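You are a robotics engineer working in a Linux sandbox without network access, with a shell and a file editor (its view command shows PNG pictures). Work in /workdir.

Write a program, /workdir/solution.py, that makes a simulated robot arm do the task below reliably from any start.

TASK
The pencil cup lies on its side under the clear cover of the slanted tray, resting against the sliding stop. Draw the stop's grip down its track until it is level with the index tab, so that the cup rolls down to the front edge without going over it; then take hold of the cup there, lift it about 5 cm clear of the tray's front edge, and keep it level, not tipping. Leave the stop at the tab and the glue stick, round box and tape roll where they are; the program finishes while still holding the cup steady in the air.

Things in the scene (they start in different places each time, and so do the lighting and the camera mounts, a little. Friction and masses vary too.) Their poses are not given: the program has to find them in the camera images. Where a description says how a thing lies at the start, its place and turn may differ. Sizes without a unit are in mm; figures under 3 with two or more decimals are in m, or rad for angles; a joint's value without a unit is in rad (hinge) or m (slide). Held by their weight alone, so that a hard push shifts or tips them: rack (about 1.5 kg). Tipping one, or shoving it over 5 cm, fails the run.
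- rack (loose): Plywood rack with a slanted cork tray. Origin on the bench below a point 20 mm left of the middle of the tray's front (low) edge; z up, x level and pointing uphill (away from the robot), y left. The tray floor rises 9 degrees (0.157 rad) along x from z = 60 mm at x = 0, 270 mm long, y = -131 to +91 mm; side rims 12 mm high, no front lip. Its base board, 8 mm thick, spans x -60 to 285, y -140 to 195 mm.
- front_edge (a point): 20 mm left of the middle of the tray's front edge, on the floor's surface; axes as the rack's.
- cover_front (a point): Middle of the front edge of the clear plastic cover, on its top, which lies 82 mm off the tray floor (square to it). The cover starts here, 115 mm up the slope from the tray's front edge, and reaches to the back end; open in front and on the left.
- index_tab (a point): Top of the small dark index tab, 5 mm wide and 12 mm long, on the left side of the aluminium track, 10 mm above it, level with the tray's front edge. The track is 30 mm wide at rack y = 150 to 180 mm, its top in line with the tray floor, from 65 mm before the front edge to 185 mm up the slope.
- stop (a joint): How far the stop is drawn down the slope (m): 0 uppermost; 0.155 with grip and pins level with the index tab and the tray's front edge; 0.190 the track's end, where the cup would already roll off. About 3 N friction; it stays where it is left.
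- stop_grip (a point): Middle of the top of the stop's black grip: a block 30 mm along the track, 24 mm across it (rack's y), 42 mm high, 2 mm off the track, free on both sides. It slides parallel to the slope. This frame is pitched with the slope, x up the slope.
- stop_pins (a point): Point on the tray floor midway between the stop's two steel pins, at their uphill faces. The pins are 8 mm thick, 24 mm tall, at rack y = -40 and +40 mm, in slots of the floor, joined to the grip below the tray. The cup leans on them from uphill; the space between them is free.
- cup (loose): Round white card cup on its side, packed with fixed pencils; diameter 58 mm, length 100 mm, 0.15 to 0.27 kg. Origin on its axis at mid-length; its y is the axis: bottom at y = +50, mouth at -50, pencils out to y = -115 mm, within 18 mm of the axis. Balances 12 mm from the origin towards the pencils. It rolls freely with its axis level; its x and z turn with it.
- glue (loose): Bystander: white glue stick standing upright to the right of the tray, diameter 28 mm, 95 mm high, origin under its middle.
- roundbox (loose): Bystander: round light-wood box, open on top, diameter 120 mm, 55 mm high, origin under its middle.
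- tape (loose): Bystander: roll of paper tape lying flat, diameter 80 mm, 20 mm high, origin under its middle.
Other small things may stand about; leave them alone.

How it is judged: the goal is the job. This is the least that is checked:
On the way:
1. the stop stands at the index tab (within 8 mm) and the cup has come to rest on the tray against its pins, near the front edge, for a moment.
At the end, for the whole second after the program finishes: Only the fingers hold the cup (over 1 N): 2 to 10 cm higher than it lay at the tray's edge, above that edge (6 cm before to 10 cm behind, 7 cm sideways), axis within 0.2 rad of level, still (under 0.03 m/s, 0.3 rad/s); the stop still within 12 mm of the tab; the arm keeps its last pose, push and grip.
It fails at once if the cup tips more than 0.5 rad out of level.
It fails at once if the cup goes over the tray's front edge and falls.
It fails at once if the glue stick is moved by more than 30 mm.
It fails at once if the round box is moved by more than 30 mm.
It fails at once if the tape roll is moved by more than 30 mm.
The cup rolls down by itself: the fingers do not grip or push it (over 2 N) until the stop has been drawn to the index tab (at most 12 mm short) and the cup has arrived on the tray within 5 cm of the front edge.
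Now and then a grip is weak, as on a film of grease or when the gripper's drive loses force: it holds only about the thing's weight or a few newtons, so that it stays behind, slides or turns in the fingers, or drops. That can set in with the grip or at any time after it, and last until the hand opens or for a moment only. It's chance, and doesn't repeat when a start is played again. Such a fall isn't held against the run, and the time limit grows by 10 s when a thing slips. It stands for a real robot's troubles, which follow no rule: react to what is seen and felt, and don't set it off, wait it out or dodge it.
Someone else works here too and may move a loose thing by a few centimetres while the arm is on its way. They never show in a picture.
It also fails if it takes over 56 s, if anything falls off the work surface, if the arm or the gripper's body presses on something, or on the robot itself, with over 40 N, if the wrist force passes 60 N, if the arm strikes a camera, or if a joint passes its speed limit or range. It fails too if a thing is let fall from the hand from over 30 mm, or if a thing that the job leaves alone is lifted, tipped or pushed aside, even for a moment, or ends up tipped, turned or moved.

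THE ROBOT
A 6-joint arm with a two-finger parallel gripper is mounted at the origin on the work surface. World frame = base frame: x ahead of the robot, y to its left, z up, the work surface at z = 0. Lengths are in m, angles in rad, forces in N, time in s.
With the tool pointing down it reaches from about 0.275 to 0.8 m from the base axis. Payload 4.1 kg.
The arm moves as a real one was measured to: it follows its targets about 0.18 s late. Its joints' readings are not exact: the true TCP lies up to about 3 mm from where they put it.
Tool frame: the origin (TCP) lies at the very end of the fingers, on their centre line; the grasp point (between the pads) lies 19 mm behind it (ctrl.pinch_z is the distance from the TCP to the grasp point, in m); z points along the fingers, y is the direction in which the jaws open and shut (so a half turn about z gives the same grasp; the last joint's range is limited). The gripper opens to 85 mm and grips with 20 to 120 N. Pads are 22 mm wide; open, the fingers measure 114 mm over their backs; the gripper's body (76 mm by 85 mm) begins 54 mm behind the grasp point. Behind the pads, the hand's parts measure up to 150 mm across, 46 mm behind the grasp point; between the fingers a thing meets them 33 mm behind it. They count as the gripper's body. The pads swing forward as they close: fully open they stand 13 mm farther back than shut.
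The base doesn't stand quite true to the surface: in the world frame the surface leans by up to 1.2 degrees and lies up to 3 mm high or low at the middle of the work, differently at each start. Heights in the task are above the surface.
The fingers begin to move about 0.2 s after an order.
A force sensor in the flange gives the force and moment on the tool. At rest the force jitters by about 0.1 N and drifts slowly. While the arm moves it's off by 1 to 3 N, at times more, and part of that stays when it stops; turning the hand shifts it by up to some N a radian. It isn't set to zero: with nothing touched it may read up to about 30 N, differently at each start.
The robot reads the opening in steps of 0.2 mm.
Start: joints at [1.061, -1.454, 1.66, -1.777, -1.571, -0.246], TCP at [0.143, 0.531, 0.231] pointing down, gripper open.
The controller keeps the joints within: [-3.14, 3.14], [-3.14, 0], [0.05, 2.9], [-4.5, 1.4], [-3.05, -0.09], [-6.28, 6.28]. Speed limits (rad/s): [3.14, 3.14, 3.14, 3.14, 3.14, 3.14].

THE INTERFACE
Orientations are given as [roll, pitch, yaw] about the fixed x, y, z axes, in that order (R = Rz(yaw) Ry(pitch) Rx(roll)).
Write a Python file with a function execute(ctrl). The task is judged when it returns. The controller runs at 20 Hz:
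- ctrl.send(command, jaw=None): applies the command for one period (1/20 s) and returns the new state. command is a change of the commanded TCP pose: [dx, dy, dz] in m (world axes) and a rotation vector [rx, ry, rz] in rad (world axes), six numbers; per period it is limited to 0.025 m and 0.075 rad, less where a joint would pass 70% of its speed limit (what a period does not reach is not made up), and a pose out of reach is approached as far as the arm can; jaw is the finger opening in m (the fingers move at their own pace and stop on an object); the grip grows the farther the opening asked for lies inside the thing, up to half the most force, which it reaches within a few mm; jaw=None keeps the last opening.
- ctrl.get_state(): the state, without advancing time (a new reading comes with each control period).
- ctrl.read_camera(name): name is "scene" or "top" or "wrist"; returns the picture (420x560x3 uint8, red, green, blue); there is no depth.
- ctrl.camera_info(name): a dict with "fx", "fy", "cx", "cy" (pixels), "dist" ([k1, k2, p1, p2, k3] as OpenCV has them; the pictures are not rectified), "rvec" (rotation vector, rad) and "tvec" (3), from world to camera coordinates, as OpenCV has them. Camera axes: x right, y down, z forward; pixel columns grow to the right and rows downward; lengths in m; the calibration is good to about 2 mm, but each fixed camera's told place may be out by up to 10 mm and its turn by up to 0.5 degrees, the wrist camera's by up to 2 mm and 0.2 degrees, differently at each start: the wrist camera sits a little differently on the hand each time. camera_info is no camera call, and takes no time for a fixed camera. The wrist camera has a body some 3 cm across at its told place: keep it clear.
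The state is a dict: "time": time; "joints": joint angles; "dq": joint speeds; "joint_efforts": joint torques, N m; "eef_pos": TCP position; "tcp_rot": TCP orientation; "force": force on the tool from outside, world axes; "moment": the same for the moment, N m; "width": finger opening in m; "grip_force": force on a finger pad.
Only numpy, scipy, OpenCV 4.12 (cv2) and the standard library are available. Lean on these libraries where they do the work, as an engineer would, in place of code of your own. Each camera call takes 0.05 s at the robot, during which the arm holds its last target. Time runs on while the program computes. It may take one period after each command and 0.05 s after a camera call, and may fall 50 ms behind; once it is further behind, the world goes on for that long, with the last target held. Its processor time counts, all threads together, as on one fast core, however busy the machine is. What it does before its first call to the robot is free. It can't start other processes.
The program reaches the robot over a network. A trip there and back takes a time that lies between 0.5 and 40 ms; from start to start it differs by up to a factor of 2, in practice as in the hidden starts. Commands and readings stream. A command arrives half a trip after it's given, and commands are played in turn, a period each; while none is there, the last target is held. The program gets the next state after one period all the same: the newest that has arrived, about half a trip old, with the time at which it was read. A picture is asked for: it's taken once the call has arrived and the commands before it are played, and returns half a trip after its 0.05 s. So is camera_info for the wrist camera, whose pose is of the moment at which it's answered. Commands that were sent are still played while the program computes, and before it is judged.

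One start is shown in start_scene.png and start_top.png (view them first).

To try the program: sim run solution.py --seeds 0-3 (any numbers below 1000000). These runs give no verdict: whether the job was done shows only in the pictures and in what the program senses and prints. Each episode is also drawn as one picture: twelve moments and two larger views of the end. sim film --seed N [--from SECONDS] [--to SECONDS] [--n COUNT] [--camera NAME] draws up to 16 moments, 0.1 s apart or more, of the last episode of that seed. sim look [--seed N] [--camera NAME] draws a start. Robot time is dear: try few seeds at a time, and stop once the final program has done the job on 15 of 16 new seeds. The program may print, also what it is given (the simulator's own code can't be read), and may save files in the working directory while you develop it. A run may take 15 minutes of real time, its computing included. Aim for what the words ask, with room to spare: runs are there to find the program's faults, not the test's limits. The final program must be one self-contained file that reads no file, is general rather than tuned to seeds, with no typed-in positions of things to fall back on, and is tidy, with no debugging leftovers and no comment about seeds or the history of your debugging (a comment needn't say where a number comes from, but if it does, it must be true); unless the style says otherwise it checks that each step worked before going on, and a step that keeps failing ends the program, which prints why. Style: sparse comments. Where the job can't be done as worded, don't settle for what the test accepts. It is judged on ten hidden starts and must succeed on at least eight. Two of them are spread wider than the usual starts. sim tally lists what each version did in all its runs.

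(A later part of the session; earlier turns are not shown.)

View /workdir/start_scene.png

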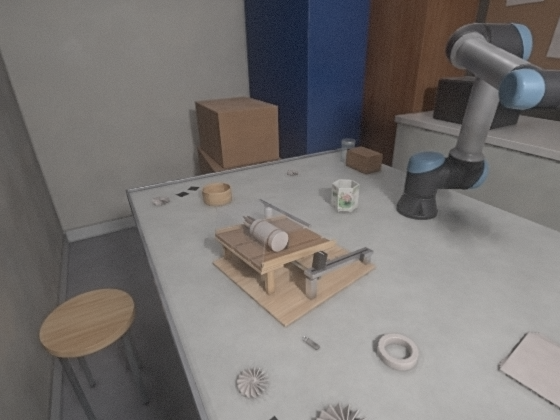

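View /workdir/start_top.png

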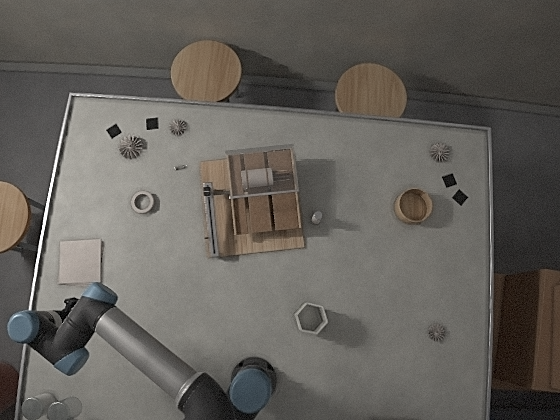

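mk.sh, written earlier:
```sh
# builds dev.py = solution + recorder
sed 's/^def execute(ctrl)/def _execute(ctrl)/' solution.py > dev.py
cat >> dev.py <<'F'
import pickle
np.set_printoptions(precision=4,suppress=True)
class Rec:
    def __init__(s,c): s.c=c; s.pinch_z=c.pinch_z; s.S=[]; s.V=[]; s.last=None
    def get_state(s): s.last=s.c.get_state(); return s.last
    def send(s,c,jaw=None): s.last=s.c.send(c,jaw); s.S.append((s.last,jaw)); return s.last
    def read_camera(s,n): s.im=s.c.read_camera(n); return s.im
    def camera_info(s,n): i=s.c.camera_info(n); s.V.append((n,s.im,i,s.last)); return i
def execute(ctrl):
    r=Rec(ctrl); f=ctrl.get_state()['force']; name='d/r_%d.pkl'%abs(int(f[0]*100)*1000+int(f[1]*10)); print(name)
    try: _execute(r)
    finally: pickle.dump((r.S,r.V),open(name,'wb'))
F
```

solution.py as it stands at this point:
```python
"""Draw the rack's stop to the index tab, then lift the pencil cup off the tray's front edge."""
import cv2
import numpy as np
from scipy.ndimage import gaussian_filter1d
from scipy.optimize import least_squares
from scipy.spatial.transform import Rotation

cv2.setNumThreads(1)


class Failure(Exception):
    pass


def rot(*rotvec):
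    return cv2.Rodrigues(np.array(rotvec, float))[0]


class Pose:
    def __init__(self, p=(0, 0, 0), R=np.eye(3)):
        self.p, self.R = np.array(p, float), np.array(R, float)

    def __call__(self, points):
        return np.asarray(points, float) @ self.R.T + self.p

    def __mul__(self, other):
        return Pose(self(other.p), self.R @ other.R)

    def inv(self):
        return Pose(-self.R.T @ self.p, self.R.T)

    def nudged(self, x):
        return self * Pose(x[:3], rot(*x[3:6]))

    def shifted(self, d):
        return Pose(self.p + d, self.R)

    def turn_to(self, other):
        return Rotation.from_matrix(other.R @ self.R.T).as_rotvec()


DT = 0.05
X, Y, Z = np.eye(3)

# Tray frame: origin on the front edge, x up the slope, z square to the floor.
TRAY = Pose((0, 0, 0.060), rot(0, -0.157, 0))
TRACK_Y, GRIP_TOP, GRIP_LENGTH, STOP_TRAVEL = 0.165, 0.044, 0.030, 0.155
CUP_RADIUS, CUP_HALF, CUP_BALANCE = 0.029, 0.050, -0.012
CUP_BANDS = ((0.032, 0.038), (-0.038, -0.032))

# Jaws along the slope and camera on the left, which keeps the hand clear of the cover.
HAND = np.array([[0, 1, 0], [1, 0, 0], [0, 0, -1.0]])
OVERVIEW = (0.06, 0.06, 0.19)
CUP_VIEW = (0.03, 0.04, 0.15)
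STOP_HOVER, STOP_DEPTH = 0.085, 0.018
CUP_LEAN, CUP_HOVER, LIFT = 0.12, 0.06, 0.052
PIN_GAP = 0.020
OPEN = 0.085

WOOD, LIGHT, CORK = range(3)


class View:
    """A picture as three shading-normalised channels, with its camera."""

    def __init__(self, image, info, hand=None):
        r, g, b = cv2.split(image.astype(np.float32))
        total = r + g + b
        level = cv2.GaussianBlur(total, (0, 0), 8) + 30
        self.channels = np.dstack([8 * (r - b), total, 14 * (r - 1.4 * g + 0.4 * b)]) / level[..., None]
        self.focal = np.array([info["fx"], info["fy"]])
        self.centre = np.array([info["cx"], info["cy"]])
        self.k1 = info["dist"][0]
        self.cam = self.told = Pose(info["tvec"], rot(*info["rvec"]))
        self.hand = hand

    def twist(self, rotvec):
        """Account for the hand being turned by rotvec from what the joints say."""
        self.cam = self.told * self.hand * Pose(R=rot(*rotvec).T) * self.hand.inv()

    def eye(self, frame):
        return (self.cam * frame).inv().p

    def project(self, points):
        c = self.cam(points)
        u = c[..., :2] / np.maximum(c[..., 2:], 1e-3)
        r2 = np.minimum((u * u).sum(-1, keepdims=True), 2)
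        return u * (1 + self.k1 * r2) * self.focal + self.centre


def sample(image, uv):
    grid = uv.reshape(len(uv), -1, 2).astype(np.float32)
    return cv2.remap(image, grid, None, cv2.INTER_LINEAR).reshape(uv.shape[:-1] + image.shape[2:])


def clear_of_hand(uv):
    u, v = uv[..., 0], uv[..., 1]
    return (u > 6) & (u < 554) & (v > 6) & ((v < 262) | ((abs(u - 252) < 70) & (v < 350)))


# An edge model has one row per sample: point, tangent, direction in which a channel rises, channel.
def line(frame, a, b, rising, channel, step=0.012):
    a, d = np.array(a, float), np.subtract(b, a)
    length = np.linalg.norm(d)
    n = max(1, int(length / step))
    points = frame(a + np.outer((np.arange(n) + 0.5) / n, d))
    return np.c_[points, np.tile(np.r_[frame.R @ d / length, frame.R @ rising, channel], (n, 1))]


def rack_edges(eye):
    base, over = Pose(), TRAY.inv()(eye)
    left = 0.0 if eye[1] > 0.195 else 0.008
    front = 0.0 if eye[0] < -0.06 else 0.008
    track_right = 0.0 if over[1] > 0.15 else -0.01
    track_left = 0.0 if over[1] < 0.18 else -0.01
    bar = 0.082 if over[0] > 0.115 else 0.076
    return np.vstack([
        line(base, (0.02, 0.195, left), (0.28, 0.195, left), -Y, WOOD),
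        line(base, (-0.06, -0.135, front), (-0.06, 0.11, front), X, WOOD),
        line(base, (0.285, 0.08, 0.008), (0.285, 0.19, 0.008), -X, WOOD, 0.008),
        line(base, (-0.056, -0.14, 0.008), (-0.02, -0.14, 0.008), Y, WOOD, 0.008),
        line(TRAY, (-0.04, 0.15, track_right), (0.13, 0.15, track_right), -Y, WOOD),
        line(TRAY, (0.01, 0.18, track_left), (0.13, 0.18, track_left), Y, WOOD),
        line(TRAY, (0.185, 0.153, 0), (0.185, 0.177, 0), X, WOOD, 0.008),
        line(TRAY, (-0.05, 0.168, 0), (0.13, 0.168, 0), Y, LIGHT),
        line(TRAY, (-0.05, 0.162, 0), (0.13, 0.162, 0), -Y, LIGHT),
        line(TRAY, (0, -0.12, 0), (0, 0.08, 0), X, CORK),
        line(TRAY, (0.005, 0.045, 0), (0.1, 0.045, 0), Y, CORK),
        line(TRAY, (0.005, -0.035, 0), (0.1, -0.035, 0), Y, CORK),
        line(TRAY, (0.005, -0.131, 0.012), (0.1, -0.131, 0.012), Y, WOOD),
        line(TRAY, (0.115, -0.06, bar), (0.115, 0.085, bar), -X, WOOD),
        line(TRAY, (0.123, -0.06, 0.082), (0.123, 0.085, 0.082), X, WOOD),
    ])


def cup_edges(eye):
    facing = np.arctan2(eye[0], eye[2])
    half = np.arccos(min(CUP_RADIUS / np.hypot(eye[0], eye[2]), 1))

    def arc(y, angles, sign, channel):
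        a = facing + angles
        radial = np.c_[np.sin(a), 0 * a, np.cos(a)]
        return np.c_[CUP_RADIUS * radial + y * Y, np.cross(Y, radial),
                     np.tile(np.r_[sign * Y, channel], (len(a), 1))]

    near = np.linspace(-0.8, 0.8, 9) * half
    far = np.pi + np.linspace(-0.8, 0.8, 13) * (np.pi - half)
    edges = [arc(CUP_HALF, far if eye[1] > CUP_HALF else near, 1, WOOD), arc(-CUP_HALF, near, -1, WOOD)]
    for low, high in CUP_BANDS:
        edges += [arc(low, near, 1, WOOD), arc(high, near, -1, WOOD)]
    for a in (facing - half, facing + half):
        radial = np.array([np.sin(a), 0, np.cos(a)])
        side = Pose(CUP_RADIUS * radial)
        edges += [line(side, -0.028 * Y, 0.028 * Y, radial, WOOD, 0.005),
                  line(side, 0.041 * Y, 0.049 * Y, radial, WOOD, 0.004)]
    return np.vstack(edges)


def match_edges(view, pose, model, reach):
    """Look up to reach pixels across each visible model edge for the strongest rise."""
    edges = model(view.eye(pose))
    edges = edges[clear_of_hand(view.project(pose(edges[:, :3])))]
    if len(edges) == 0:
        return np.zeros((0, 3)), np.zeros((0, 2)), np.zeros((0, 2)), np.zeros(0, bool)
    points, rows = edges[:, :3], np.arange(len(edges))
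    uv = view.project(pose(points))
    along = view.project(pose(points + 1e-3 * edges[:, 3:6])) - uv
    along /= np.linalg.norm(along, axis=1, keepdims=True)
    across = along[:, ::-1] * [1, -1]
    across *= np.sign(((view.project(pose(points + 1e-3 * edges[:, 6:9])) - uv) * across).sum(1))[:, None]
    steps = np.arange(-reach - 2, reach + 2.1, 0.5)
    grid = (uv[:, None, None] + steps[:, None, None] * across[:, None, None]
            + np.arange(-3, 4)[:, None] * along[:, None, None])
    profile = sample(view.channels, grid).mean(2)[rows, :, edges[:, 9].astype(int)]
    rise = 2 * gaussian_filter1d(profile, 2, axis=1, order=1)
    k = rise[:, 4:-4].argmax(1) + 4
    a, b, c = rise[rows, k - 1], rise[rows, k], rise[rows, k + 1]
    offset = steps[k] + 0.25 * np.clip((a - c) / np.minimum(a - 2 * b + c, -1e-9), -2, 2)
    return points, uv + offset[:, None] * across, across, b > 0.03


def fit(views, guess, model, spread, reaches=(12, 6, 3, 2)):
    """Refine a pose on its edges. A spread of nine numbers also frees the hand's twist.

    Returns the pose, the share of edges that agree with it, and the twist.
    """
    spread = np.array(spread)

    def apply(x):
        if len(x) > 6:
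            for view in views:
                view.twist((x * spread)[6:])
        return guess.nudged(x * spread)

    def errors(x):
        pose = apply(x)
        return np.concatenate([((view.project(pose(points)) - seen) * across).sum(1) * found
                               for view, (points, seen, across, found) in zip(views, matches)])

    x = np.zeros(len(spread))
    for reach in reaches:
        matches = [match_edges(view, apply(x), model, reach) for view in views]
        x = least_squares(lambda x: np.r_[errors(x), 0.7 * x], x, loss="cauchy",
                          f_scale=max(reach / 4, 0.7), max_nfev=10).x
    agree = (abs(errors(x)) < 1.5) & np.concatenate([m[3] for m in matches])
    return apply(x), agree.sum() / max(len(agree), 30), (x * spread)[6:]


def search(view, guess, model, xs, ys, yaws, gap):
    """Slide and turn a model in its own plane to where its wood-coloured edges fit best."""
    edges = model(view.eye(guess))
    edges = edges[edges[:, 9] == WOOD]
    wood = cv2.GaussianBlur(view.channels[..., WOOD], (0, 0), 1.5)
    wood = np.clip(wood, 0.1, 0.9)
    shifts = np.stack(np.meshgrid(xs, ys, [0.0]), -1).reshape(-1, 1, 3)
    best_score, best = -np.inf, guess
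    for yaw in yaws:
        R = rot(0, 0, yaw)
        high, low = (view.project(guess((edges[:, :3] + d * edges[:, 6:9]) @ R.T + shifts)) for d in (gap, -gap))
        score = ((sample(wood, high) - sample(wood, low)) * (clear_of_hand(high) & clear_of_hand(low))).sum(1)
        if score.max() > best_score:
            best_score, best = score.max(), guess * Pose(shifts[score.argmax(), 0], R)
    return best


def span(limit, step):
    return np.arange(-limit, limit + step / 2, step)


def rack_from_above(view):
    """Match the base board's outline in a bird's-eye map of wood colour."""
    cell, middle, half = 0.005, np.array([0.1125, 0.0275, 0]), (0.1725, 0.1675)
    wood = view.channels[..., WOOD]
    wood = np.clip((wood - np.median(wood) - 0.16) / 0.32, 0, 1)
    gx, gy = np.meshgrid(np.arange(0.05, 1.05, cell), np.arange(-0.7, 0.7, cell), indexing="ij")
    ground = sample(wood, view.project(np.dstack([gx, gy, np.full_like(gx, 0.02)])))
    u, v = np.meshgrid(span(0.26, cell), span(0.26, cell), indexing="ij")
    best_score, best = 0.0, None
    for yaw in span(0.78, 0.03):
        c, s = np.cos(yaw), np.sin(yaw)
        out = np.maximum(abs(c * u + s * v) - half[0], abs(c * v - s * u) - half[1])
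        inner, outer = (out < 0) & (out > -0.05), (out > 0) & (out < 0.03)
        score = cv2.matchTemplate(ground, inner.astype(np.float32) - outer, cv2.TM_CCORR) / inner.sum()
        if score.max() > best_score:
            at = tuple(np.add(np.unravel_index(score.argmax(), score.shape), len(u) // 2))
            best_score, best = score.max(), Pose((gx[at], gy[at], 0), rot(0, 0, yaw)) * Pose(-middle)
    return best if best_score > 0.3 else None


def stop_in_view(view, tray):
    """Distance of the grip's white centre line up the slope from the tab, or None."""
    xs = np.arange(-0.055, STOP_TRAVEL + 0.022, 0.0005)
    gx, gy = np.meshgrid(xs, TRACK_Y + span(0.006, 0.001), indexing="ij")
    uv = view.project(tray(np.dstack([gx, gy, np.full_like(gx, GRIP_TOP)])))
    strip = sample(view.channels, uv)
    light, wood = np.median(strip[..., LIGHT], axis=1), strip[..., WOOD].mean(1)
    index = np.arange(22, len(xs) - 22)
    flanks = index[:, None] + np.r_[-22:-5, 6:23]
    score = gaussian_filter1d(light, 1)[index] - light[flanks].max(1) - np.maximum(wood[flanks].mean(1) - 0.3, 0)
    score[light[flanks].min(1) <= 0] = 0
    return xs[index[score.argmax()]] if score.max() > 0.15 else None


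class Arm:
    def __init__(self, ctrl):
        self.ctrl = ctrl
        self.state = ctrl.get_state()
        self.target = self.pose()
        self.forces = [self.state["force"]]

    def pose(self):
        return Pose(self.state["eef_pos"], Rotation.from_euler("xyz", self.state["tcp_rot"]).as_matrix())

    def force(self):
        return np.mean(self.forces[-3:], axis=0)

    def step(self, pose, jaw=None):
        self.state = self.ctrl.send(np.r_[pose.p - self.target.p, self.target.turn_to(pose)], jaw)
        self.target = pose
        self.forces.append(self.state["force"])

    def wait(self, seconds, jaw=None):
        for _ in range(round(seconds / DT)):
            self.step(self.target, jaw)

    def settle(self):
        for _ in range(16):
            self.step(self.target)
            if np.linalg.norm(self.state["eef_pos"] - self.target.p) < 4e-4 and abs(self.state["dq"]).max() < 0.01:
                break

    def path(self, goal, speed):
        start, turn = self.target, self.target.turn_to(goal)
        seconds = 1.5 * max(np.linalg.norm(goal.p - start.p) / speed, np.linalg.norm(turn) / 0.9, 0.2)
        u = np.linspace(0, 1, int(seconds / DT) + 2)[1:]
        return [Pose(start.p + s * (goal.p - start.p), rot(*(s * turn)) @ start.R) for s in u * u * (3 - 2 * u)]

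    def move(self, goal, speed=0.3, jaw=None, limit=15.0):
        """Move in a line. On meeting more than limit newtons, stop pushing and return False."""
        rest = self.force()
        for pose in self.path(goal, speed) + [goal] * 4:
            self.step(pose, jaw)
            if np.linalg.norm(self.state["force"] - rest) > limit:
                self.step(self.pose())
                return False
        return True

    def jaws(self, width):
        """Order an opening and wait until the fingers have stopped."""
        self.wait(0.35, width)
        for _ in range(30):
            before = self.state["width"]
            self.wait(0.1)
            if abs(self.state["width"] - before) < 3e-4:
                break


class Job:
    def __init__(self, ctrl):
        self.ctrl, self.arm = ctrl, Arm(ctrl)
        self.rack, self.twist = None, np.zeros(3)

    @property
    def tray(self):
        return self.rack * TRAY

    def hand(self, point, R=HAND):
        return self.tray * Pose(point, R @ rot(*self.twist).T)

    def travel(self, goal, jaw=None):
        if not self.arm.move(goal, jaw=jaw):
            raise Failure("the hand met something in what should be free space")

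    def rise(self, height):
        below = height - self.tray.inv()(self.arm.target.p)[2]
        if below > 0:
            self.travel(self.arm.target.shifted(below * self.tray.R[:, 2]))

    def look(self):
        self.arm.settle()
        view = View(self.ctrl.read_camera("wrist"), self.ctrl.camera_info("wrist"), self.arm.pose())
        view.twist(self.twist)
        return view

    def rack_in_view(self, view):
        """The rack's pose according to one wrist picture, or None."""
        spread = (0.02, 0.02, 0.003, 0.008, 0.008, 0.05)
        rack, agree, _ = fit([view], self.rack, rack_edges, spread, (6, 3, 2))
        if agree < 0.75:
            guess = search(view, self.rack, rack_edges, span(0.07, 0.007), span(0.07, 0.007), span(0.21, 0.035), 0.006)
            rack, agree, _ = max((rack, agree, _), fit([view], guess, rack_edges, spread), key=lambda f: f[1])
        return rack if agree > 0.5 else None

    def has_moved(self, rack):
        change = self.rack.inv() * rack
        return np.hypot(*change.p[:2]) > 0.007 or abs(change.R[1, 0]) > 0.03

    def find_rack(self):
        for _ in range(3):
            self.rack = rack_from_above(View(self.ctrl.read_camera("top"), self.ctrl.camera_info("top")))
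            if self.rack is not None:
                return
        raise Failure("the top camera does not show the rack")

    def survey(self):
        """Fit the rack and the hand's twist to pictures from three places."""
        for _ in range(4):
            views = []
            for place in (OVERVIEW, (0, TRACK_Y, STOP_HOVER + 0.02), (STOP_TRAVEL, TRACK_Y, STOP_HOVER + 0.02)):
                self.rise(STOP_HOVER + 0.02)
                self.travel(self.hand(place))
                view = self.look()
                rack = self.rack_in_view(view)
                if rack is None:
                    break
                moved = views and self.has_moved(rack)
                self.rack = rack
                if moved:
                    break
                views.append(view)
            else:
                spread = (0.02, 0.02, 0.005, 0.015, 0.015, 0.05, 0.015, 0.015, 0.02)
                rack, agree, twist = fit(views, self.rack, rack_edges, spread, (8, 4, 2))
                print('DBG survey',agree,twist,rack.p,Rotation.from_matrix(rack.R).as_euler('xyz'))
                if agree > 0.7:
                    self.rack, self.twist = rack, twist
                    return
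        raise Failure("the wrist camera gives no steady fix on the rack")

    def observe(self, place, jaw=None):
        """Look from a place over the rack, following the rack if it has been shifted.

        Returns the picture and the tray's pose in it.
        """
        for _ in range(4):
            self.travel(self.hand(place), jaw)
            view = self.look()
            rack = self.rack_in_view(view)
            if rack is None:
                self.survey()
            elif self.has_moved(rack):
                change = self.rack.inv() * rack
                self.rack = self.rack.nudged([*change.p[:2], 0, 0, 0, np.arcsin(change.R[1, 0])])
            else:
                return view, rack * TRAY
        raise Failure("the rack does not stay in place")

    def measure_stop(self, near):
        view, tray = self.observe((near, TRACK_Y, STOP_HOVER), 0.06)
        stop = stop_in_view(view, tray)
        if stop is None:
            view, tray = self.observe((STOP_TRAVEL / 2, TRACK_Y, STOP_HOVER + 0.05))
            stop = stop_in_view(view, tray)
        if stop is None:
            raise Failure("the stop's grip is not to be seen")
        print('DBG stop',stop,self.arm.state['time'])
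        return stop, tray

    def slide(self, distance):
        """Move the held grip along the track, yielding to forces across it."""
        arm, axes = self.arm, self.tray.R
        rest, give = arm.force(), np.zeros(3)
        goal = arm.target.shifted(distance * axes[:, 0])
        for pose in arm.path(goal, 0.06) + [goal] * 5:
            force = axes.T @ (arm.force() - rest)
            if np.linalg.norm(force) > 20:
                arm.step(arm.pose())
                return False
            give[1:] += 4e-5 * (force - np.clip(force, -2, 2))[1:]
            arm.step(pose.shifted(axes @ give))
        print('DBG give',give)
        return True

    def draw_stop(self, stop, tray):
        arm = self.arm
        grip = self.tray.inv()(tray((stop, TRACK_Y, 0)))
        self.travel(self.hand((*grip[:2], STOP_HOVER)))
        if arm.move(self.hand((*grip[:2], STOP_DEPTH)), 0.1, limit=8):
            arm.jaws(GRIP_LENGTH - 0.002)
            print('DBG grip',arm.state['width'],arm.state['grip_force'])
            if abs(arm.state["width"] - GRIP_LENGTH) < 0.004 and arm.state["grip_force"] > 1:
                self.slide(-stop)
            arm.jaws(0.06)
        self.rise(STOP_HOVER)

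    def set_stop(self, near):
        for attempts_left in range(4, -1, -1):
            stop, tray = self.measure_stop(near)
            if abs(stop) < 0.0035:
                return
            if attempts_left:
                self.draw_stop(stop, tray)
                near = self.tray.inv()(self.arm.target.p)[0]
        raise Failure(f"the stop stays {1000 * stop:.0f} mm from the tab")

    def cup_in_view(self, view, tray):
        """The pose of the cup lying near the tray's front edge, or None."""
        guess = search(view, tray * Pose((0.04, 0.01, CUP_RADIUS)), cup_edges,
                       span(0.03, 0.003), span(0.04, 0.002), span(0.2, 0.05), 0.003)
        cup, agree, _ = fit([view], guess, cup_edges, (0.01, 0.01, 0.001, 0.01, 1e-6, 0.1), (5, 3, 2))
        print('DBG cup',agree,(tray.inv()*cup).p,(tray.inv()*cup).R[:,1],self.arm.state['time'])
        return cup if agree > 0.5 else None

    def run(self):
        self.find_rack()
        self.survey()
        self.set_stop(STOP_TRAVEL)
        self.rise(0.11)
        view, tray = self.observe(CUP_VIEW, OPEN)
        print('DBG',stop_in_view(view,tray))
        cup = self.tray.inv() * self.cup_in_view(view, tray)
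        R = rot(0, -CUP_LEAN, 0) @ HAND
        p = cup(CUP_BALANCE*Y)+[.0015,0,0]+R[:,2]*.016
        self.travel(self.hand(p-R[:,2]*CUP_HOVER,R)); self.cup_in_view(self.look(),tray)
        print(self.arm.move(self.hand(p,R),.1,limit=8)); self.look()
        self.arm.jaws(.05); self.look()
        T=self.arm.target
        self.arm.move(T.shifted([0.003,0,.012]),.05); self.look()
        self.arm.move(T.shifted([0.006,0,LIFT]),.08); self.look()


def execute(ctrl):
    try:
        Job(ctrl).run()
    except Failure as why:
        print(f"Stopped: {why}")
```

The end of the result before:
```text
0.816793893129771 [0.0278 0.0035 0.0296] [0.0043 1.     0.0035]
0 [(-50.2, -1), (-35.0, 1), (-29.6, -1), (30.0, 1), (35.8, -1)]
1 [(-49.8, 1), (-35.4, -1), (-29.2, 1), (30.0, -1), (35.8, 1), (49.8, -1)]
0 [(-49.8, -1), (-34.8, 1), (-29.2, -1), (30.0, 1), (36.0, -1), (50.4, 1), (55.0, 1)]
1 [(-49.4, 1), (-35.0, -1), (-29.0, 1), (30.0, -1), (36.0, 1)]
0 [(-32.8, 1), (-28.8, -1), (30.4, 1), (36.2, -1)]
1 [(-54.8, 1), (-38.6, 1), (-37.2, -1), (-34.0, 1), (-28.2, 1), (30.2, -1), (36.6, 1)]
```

```bash
cd /workdir; python3 - <<'E'
s=open('solution.py').read()
def rep(a,b):
    global s
    assert s.count(a)==1,a
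    s=s.replace(a,b)
rep("((0.032, 0.038), (-0.038, -0.032))","((0.0295, 0.0355), (-0.0355, -0.0295))")
rep("""-0.028 * Y, 0.028 * Y""","-0.026 * Y, 0.026 * Y")
rep("0.041 * Y, 0.049 * Y","0.039 * Y, 0.049 * Y")
rep("""STOP_HOVER, STOP_DEPTH = 0.085, 0.018
CUP_LEAN, CUP_HOVER, LIFT = 0.12, 0.06, 0.052
PIN_GAP = 0.020
OPEN = 0.085
""","""CLEAR_HEIGHT, STOP_HOVER, STOP_DEPTH = 0.105, 0.065, 0.018
CUP_LEAN, CUP_HOVER, CUP_DEPTH = 0.12, 0.055, 0.016
TEST_LIFT, LIFT = 0.010, 0.052
BETWEEN_PINS = 0.020
OPEN, OPEN_FOR_STOP, FIRM_GRIP = 0.085, 0.060, 20.0
""")
rep('''    def move(self, goal, speed=0.3, jaw=None, limit=15.0):
        """Move in a line. On meeting more than limit newtons, stop pushing and return False."""
        rest = self.force()
        for pose in self.path(goal, speed) + [goal] * 4:
            self.step(pose, jaw)
            if np.linalg.norm(self.state["force"] - rest) > limit:
''','''    def move(self, goal, speed=0.3, jaw=None, limit=15.0, grip=0.0):
        """Move in a line; stop and return False on meeting over limit newtons or if the grip falls below grip."""
        if np.linalg.norm(goal.p - self.target.p) < 3e-4 and np.linalg.norm(self.target.turn_to(goal)) < 2e-3:
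            return True
        rest = self.force()
        for pose in self.path(goal, speed) + [goal] * 4:
            self.step(pose, jaw)
            if np.linalg.norm(self.state["force"] - rest) > limit or self.state["grip_force"] < grip:
''')
rep("def move(self, goal, speed=0.3, jaw=None, limit=15.0, grip=0.0)","def move(self, goal, speed=0.3, jaw=None, limit=15.0, grip=-np.inf)")
rep('''    def rise(self, height):
''','''    def rise(self, height=CLEAR_HEIGHT):
''')
rep("if below > 0:","if below > 0.005:")
rep('''(0, TRACK_Y, STOP_HOVER + 0.02), (STOP_TRAVEL, TRACK_Y, STOP_HOVER + 0.02)):
                self.rise(STOP_HOVER + 0.02)
''','''(0, TRACK_Y, CLEAR_HEIGHT), (STOP_TRAVEL, TRACK_Y, CLEAR_HEIGHT)):
                self.rise()
''')
rep('''            rack, agree, _ = max((rack, agree, _), fit([view], guess, rack_edges, spread), key=lambda f: f[1])
''','''            other, other_agree, _ = fit([view], guess, rack_edges, spread)
            if other_agree > agree:
                rack, agree = other, other_agree
        print('DBG rack',round(agree,2),(self.rack.inv()*rack).p,self.arm.state['time'])
''')
rep('''np.arcsin(change.R[1, 0])])
            else:
                return view, rack * TRAY
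''','''np.arcsin(change.R[1, 0])])
            else:
                return view, rack * TRAY
            self.rise()
            self.travel(self.hand((*place[:2], max(place[2], CLEAR_HEIGHT))))
''')
rep("STOP_HOVER), 0.06)","STOP_HOVER), OPEN_FOR_STOP)")
rep("arm.jaws(0.06)","arm.jaws(OPEN_FOR_STOP)")
rep("            view, tray = self.observe((STOP_TRAVEL / 2, TRACK_Y, STOP_HOVER + 0.05))","            view, tray = self.observe((STOP_TRAVEL / 2, TRACK_Y, CLEAR_HEIGHT))")
rep("        self.travel(self.hand((*grip[:2], STOP_HOVER)))\n","""        above = self.hand((*grip[:2], STOP_HOVER))
        if np.linalg.norm(above.p - arm.target.p) > 0.006:
            self.travel(above)
""")
rep("STOP_DEPTH)), 0.1, limit=8)","STOP_DEPTH)), 0.08, limit=8)")
i=s.index("    def cup_in_view"); j=s.index("def execute")
s=s[:i]+'''    def cup_on_tray(self, view, tray):
        """The pose of the cup lying in front of the cover, or None."""
        guess = search(view, tray * Pose((0.045, 0.01, CUP_RADIUS)), cup_edges,
                       span(0.039, 0.003), span(0.04, 0.002), span(0.3, 0.06), 0.003)
        cup, agree, _ = fit([view], guess, cup_edges, (0.01, 0.01, 0.001, 0.01, 1e-6, 0.1), (5, 3, 2))
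        print('DBG cup',agree,(tray.inv()*cup).p,(tray.inv()*cup).R[:,1],self.arm.state['time'])
        return cup if agree > 0.55 else None

    def cup_in_hand(self, expected):
        """The cup's pose in the hand's frame, if it is near the expected one, or None."""
        view = self.look()
        cup, agree, _ = fit([view], view.hand * expected, cup_edges, (0.01, 0.01, 0.01, 0.1, 1e-6, 0.05))
        print('DBG held',round(agree,2),(view.hand.inv()*cup).p,cup.R[2,1],self.arm.state['width'],round(self.arm.state['grip_force']),self.arm.state['time'])
        return view.hand.inv() * cup if agree > 0.5 else None

    def grasp_pose(self, cup):
        """Across the cup's balance point, leaning away from the cover, one finger between the pins."""
        cup = self.tray.inv() * cup
        axis = cup.R[:, 1]
        along = np.clip(cup(CUP_BALANCE * Y)[1], -BETWEEN_PINS, BETWEEN_PINS) - cup.p[1]
        R = rot(0, 0, np.arctan2(-axis[0], axis[1])) @ rot(0, -CUP_LEAN, 0) @ HAND
        # Slightly uphill, so that closing does not press the cup into the pins.
        return self.hand(cup(along * Y) + 0.0015 * X + CUP_DEPTH * R[:, 2], R)

    def take_cup(self):
        """Close the fingers on the cup. Returns its pose in the hand and what went wrong, one of them None."""
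        arm = self.arm
        self.rise()
        view, tray = self.observe(CUP_VIEW, OPEN)
        stop = stop_in_view(view, tray)
        print('DBG stop2',stop)
        if stop is not None and abs(stop) > 0.006:
            self.travel(self.hand((stop, TRACK_Y, CLEAR_HEIGHT)))
            self.set_stop(stop)
            self.rise()
            view, tray = self.observe(CUP_VIEW, OPEN)
        cup = self.cup_on_tray(view, tray)
        if cup is None or tray.inv()(cup.p)[0] > CUP_RADIUS + 0.016:
            arm.wait(0.5)
            return None, "the cup does not lie against the pins"

        self.travel(self.grasp_pose(cup) * Pose(-CUP_HOVER * Z))
        closer = self.cup_on_tray(self.look(), tray)
        if closer is None or np.linalg.norm(closer.p - cup.p) > 0.006:
            return None, "the cup does not lie still"
        if not arm.move(self.grasp_pose(closer), 0.08, limit=8):
            return None, "the fingers met something beside the cup"
        expected = arm.target.inv() * closer
        seen = self.cup_in_hand(expected)
        if seen is None or np.hypot(*(seen.p - expected.p)[:2]) > 0.005:
            return None, "the cup is not where the fingers are"

        arm.jaws(2 * CUP_RADIUS - 0.008)
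        held = self.cup_in_hand(seen)
        if held is None or not self.grips_cup():
            arm.jaws(OPEN)
            return None, "the fingers have no firm hold on the cup"
        return held, None

    def grips_cup(self):
        state = self.arm.state
        return abs(state["width"] - 2 * CUP_RADIUS) < 0.005 and state["grip_force"] > FIRM_GRIP

    def stays_held(self, held):
        now = self.cup_in_hand(held)
        return (now is not None and self.grips_cup() and np.linalg.norm(now.p - held.p) < 0.003
                and np.linalg.norm(now.R[:, 1] - held.R[:, 1]) < 0.06
                and abs((self.arm.pose() * now).R[2, 1]) < 0.1)

    def lift_cup(self, held):
        """Lift in two stages, watching for slip; a little uphill, so that a dropped cup lands behind the pins."""
        arm, start = self.arm, self.arm.target
        for height, uphill, speed in ((TEST_LIFT, 0.002, 0.04), (LIFT, 0.006, 0.07)):
            goal = start.shifted(height * Z + uphill * self.rack.R[:, 0])
            if not (arm.move(goal, speed, limit=25, grip=FIRM_GRIP) and self.stays_held(held)):
                return False
        arm.wait(0.4)
        return self.stays_held(held)

    def set_down(self, grasp, held):
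        """Lower a slipping cup on to the tray before letting go of it."""
        arm, normal = self.arm, self.tray.R[:, 2]
        if arm.state["width"] > 2 * CUP_RADIUS - 0.007:
            now = self.cup_in_hand(held)
            if now is None:
                sunk = 0.020
            else:
                ends = np.outer((-CUP_HALF, CUP_HALF), Y)
                sunk = max(((grasp * held)(ends) - (grasp * now)(ends)) @ normal)
            height = (arm.target.p - grasp.p) @ normal
            back = grasp.shifted(0.003 * self.tray.R[:, 0])
            if arm.move(back.shifted(np.clip(sunk + 0.002, 0, max(height, 0)) * normal), 0.08, limit=6):
                arm.move(back.shifted(max(sunk - 0.001, 0) * normal if now else 0), 0.015, limit=6)
        arm.jaws(OPEN)

    def run(self):
        self.find_rack()
        self.survey()
        self.set_stop(STOP_TRAVEL)
        for _ in range(6):
            held, trouble = self.take_cup()
            if held is not None:
                grasp = self.arm.target
                if self.lift_cup(held):
                    print("Done: the stop is at the tab and the cup is held level above the front edge.")
                    return
                trouble = "the cup slipped in the fingers"
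                self.set_down(grasp, held)
            print(f"At {self.arm.state['time']:.1f} s: {trouble}.")
        raise Failure(trouble)


'''+s[j:]
open('solution.py','w').write(s)
E
sh mk.sh; sim run dev.py --seeds 10-15
```

```text
seed 10: ran (25.78 s, 0.91 s of it while the program computed)
  peaks (forces smoothed over 0.04 s; joint_speed as a share of its limit): {'wrist_N': 8.04, 'joint_speed': 0.31}
  printed:
    d/r_604308.pkl
    DBG rack 0.99 [0.0015 0.002  0.0009] 4.0583
    DBG rack 0.98 [-0.0015 -0.0011 -0.0024] 5.2917
    DBG rack 1.0 [ 0.0004  0.0016 -0.0006] 6.625
    DBG survey 0.988950276243094 [ 0.005  -0.0052 -0.0111] [ 0.4552 -0.1521  0.0012] [ 0.0039  0.0214 -0.1783]
    DBG rack 1.0 [ 0.001  -0.0005 -0.003 ] 7.6167
    DBG stop 0.1500000000000002 7.6167
    DBG grip 0.02926 55.95112502574921
    DBG give [ 0.      0.     -0.0013]
    DBG rack 0.94 [ 0.0001 -0.0002  0.    ] 15.2
    DBG stop -0.0009999999999999523 15.2
    DBG rack 0.73 [ 0.0002 -0.      0.0005] 16.9417
    DBG stop2 -0.001999999999999953
    DBG cup 0.9024390243902439 [0.0267 0.002  0.029 ] [ 0.0011  1.     -0.0083] 16.9417
    DBG cup 0.7926829268292683 [0.0274 0.002  0.0289] [ 0.0027  1.     -0.0074] 18.5917
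    DBG held 0.94 [ 0.012  -0.0011 -0.0154] -0.004655156118834363 0.08492000000000001 0 20.2083
    DBG held 0.76 [ 0.012  -0.0015 -0.0151] -0.0021743162697099943 0.05632 62 21.6417
    DBG held 0.76 [ 0.012  -0.0016 -0.0153] -0.0038772790846118652 0.05632 64 22.475
    DBG held 0.7 [ 0.0124 -0.0016 -0.0149] 0.009664999081099811 0.05632 64 23.8583
    DBG held 0.7 [ 0.0124 -0.0017 -0.0148] 0.010084894256021566 0.05632 64 24.3917
    Done: the stop is at the tab and the cup is held level above the front edge.
seed 11: ran (25.52 s, 0.7 s of it while the program computed)
  peaks (forces smoothed over 0.04 s; joint_speed as a share of its limit): {'wrist_N': 6.81, 'joint_speed': 0.32}
  printed:
    d/r_1388911.pkl
    DBG rack 0.98 [ 0.0152  0.0076 -0.0034] 3.9583
    DBG rack 0.95 [-0.0021 -0.0013 -0.0015] 5.25
    DBG rack 1.0 [-0.0001  0.0019 -0.0011] 6.5833
    DBG survey 0.970108695652174 [ 0.0132 -0.0079 -0.0096] [ 0.4873 -0.1061 -0.0028] [-0.01    0.0005 -0.2412]
    DBG rack 1.0 [ 0.001  -0.0001 -0.0026] 7.5
    DBG stop 0.1535000000000002 7.5
    DBG grip 0.02926 56.64797902107239
    DBG give [ 0.    -0.    -0.002]
    DBG rack 0.91 [ 0.0003 -0.     -0.0001] 15.1333
    DBG stop 4.85722573273506e-17 15.1333
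    DBG rack 0.78 [0.0004 0.0002 0.0002] 16.875
    DBG stop2 -0.0004999999999999519
    DBG cup 0.8780487804878049 [ 0.0282 -0.0041  0.0314] [0.0027 1.     0.0074] 16.875
    DBG cup 0.8292682926829268 [ 0.0295 -0.0049  0.0297] [ 0.003   1.     -0.0011] 18.2083
    DBG held 0.89 [ 0.0122 -0.0008 -0.0157] -0.016624922000960173 0.08492000000000001 0 19.975
    DBG held 0.73 [ 0.0122  0.0006 -0.0153] -0.016752500104574356 0.05632 62 21.4083
    DBG held 0.77 [ 0.0121  0.0007 -0.0152] -0.01666837960746364 0.05632 64 22.2
    DBG held 0.69 [ 0.0127  0.0005 -0.0171] -0.023836274653999838 0.05632 64 23.5833
    DBG held 0.7 [ 0.0126  0.0005 -0.017 ] -0.02425604629738393 0.05632 64 24.125
    Done: the stop is at the tab and the cup is held level above the front edge.
seed 12: ran (25.17 s, 0.87 s of it while the program computed)
  peaks (forces smoothed over 0.04 s; joint_speed as a share of its limit): {'wrist_N': 7.78, 'joint_speed': 0.33}
  printed:
    d/r_745230.pkl
    DBG rack 0.99 [-0.0041 -0.002   0.0011] 3.45
    DBG rack 0.99 [-0.0017 -0.0016 -0.002 ] 4.6833
    DBG rack 0.98 [ 0.0007  0.0017 -0.0013] 6.0083
    DBG survey 0.9945054945054945 [ 0.0065 -0.0084 -0.0109] [0.4938 0.0305 0.0018] [-0.0119 -0.0067 -0.1659]
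    DBG rack 1.0 [ 0.0012 -0.0003 -0.0032] 6.9583
    DBG stop 0.1520000000000002 6.9583
    DBG grip 0.02904 55.06992995738983
    DBG give [ 0.      0.     -0.0016]
    DBG rack 0.94 [ 0.0003 -0.0001 -0.0005] 14.5833
    DBG stop 4.85722573273506e-17 14.5833
    DBG rack 0.74 [0.0005 0.0002 0.0001] 16.3667
    DBG stop2 -0.0004999999999999519
    DBG cup 0.9390243902439024 [0.028  0.0017 0.0291] [-0.0006  1.     -0.0069] 16.3667
    DBG cup 0.8414634146341463 [0.029  0.002  0.0288] [-0.0005  1.     -0.0054] 17.8167
    DBG held 0.96 [ 0.0124 -0.0011 -0.0164] -0.022754910198776478 0.08492000000000001 0 19.475
    DBG held 0.75 [ 0.0125 -0.     -0.0162] -0.02205608925022447 0.05632 62 20.9
    DBG held 0.78 [ 0.0125 -0.     -0.0161] -0.021861791271220673 0.05632 64 21.7833
    DBG held 0.71 [ 0.0128 -0.0001 -0.0159] -0.011346241922278602 0.05632 64 23.2667
    DBG held 0.73 [ 0.0128 -0.     -0.0159] -0.01186658046371238 0.05632 64 23.7917
    Done: the stop is at the tab and the cup is held level above the front edge.
seed 13: ran (24.77 s, 0.69 s of it while the program computed)
  peaks (forces smoothed over 0.04 s; joint_speed as a share of its limit): {'wrist_N': 8.2, 'joint_speed': 0.33}
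  printed:
    d/r_460596.pkl
    DBG rack 0.99 [-0.0084 -0.0011  0.0025] 3.2167
    DBG rack 0.97 [-0.0019 -0.0017 -0.0018] 4.45
    DBG rack 1.0 [ 0.0003  0.0018 -0.0006] 5.7833
    DBG survey 0.9808219178082191 [ 0.0101 -0.0104 -0.0098] [0.429  0.043  0.0035] [-0.0004  0.0206 -0.125 ]
    DBG rack 1.0 [ 0.001  -0.0003 -0.0025] 6.7083
    DBG stop 0.1540000000000002 6.7083
    DBG grip 0.02926 55.47720551490784
    DBG give [ 0.     -0.0002 -0.0017]
    DBG rack 0.91 [ 0.0003 -0.0002 -0.0005] 14.3917
    DBG stop 0.0010000000000000495 14.3917
    DBG rack 0.76 [0.0006 0.0001 0.0001] 16.175
    DBG stop2 4.85722573273506e-17
    DBG cup 0.9390243902439024 [0.0288 0.0011 0.0293] [ 0.0004  1.     -0.0065] 16.175
    DBG cup 0.8536585365853658 [0.0299 0.0013 0.0292] [ 0.0022  1.     -0.0057] 17.4833
    DBG held 0.94 [ 0.0124 -0.0009 -0.0163] -0.010058756100888995 0.08492000000000001 0 19.1583
    DBG held 0.75 [ 0.0125  0.0011 -0.0159] -0.00985495664057674 0.05632 63 20.5833
    DBG held 0.77 [ 0.0125  0.0011 -0.0159] -0.010229980857352054 0.05632 64 21.4083
    DBG held 0.64 [ 0.0136  0.0008 -0.0165] 0.013066475332950304 0.05632 64 22.7833
    DBG held 0.71 [ 0.0136  0.0009 -0.0163] 0.014393584513428067 0.05632 64 23.3083
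    Done: the stop is at the tab and the cup is held level above the front edge.
seed 14: ran (25.14 s, 0.94 s of it while the program computed)
  peaks (forces smoothed over 0.04 s; joint_speed as a share of its limit): {'wrist_N': 7.31, 'joint_speed': 0.31}
  printed:
    d/r_1149087.pkl
    DBG rack 1.0 [ 0.0017 -0.0077 -0.0009] 3.4083
    DBG rack 0.99 [-0.0013 -0.0015 -0.002 ] 4.65
    DBG rack 1.0 [ 0.      0.0021 -0.0003] 5.9833
    DBG survey 0.9972144846796658 [ 0.0035 -0.0078 -0.0136] [ 0.4428 -0.0324 -0.0003] [-0.0138 -0.0044  0.1775]
    DBG rack 0.99 [ 0.001  -0.0005 -0.0031] 6.9417
    DBG stop 0.1495000000000002 6.9417
    DBG grip 0.02926 55.12010872364044
    DBG give [ 0.      0.     -0.0009]
    DBG rack 0.92 [ 0.0004 -0.0001 -0.0001] 14.4833
    DBG stop 0.000500000000000049 14.4833
    DBG rack 0.73 [0.0003 0.0001 0.0003] 16.2667
    DBG stop2 4.85722573273506e-17
    DBG cup 0.9512195121951219 [0.0285 0.0028 0.0293] [-0.0003  1.     -0.0072] 16.2667
    DBG cup 0.8414634146341463 [0.0289 0.0029 0.0293] [ 0.0013  1.     -0.0066] 17.6917
    DBG held 0.9 [ 0.0126 -0.0014 -0.0173] -0.028829472992529186 0.08492000000000001 0 19.4083
    DBG held 0.79 [ 0.0126  0.0004 -0.0162] -0.02622535633802208 0.05632 62 20.8417
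    DBG held 0.8 [ 0.0125  0.0005 -0.0158] -0.024398078705463407 0.05632 64 21.7333
    DBG held 0.69 [ 0.0135  0.0004 -0.0167] -0.008092512748752221 0.05632 64 23.125
    DBG held 0.7 [ 0.0135  0.0004 -0.0166] -0.008662844602618666 0.05632 64 23.6583
    Done: the stop is at the tab and the cup is held level above the front edge.
seed 15: ran (25.67 s, 1.08 s of it while the program computed)
  peaks (forces smoothed over 0.04 s; joint_speed as a share of its limit): {'wrist_N': 9.87, 'joint_speed': 0.33}
  printed:
    d/r_396036.pkl
    DBG rack 0.99 [-0.0003 -0.0017 -0.0019] 3.7083
    DBG rack 0.99 [-0.0017 -0.0013 -0.002 ] 4.9417
    DBG rack 0.98 [ 0.0005  0.0016 -0.0007] 6.275
    DBG survey 0.9916666666666667 [ 0.007  -0.0057 -0.0106] [ 0.5069 -0.0369 -0.0014] [ 0.0105  0.0079 -0.2335]
    DBG rack 1.0 [ 0.001  -0.0002 -0.0023] 7.2583
    DBG stop 0.1500000000000002 7.2583
    DBG grip 0.02926 55.31618356704712
    DBG give [ 0.     -0.0001 -0.0015]
    DBG rack 0.93 [ 0.0002 -0.0001  0.    ] 14.8417
    DBG stop -0.0014999999999999528 14.8417
    DBG rack 0.74 [0.0006 0.0002 0.0004] 16.625
    DBG stop2 -0.0024999999999999536
    DBG cup 0.9512195121951219 [0.0261 0.0024 0.0295] [-0.0001  1.     -0.0059] 16.625
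    DBG cup 0.8536585365853658 [0.0272 0.0026 0.0288] [ 0.0026  1.     -0.0063] 18.15
    DBG held 0.94 [ 0.0124 -0.001  -0.0164] 0.0005842405466443834 0.08492000000000001 0 19.825
    DBG held 0.8 [ 0.0125 -0.0017 -0.0163] 0.001384406970036128 0.05632 62 21.2583
    DBG held 0.82 [ 0.0125 -0.0018 -0.0166] -0.0005380326960085895 0.05632 64 22.1917
    DBG held 0.74 [ 0.0126 -0.0018 -0.0157] 0.01022765963842309 0.05632 64 23.6833
    DBG held 0.76 [ 0.0126 -0.0017 -0.0156] 0.010672531315799465 0.05632 64 24.2167
    Done: the stop is at the tab and the cup is held level above the front edge.
seed 10 drawn, picture: /workdir/pics/film_18_10.png
seed 11 drawn, picture: /workdir/pics/film_18_11.png
seed 12 drawn, picture: /workdir/pics/film_18_12.png
seed 13 drawn, picture: /workdir/pics/film_18_13.png
seed 14 drawn, picture: /workdir/pics/film_18_14.png
seed 15 drawn, picture: /workdir/pics/film_18_15.png
6 run
```

```bash
cd /workdir; cat > t5.py <<'E'
from solution import *
import pickle,glob
o=[]
for f in sorted(glob.glob('d/r_*'))[:6]:
    St,V=pickle.load(open(f,'rb')); n,im,i,s=V[-1]
    v=View(im,i,Pose(s['eef_pos'],Rotation.from_euler('xyz',s['tcp_rot']).as_matrix()))
    g=v.hand*Pose((.0125,0,-.016),HAND.T)
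    cup,a,_=fit([v],g,cup_edges,(0.01, 0.01, 0.01, 0.1, 1e-6, 0.05))
    P,q,n,ok=match_edges(v,cup,cup_edges,2); uv=v.project(cup(P)); e=((uv-q)*n).sum(1)
    z=cv2.resize(im[120:400,140:365,::-1],None,fx=2.5,fy=2.5)
    for p,k,ee in zip(uv,ok,e): cv2.circle(z,((p-[140,120]+.5)*2.5).astype(int),3,(0,0,255) if not k else (0,255,0) if abs(ee)<1.5 else (255,0,0),-1)
    o.append(z)
cv2.imwrite('z.png',np.vstack([np.hstack(o[:3]),np.hstack(o[3:])]))
E
python3 t5.py
```

View /workdir/z.png

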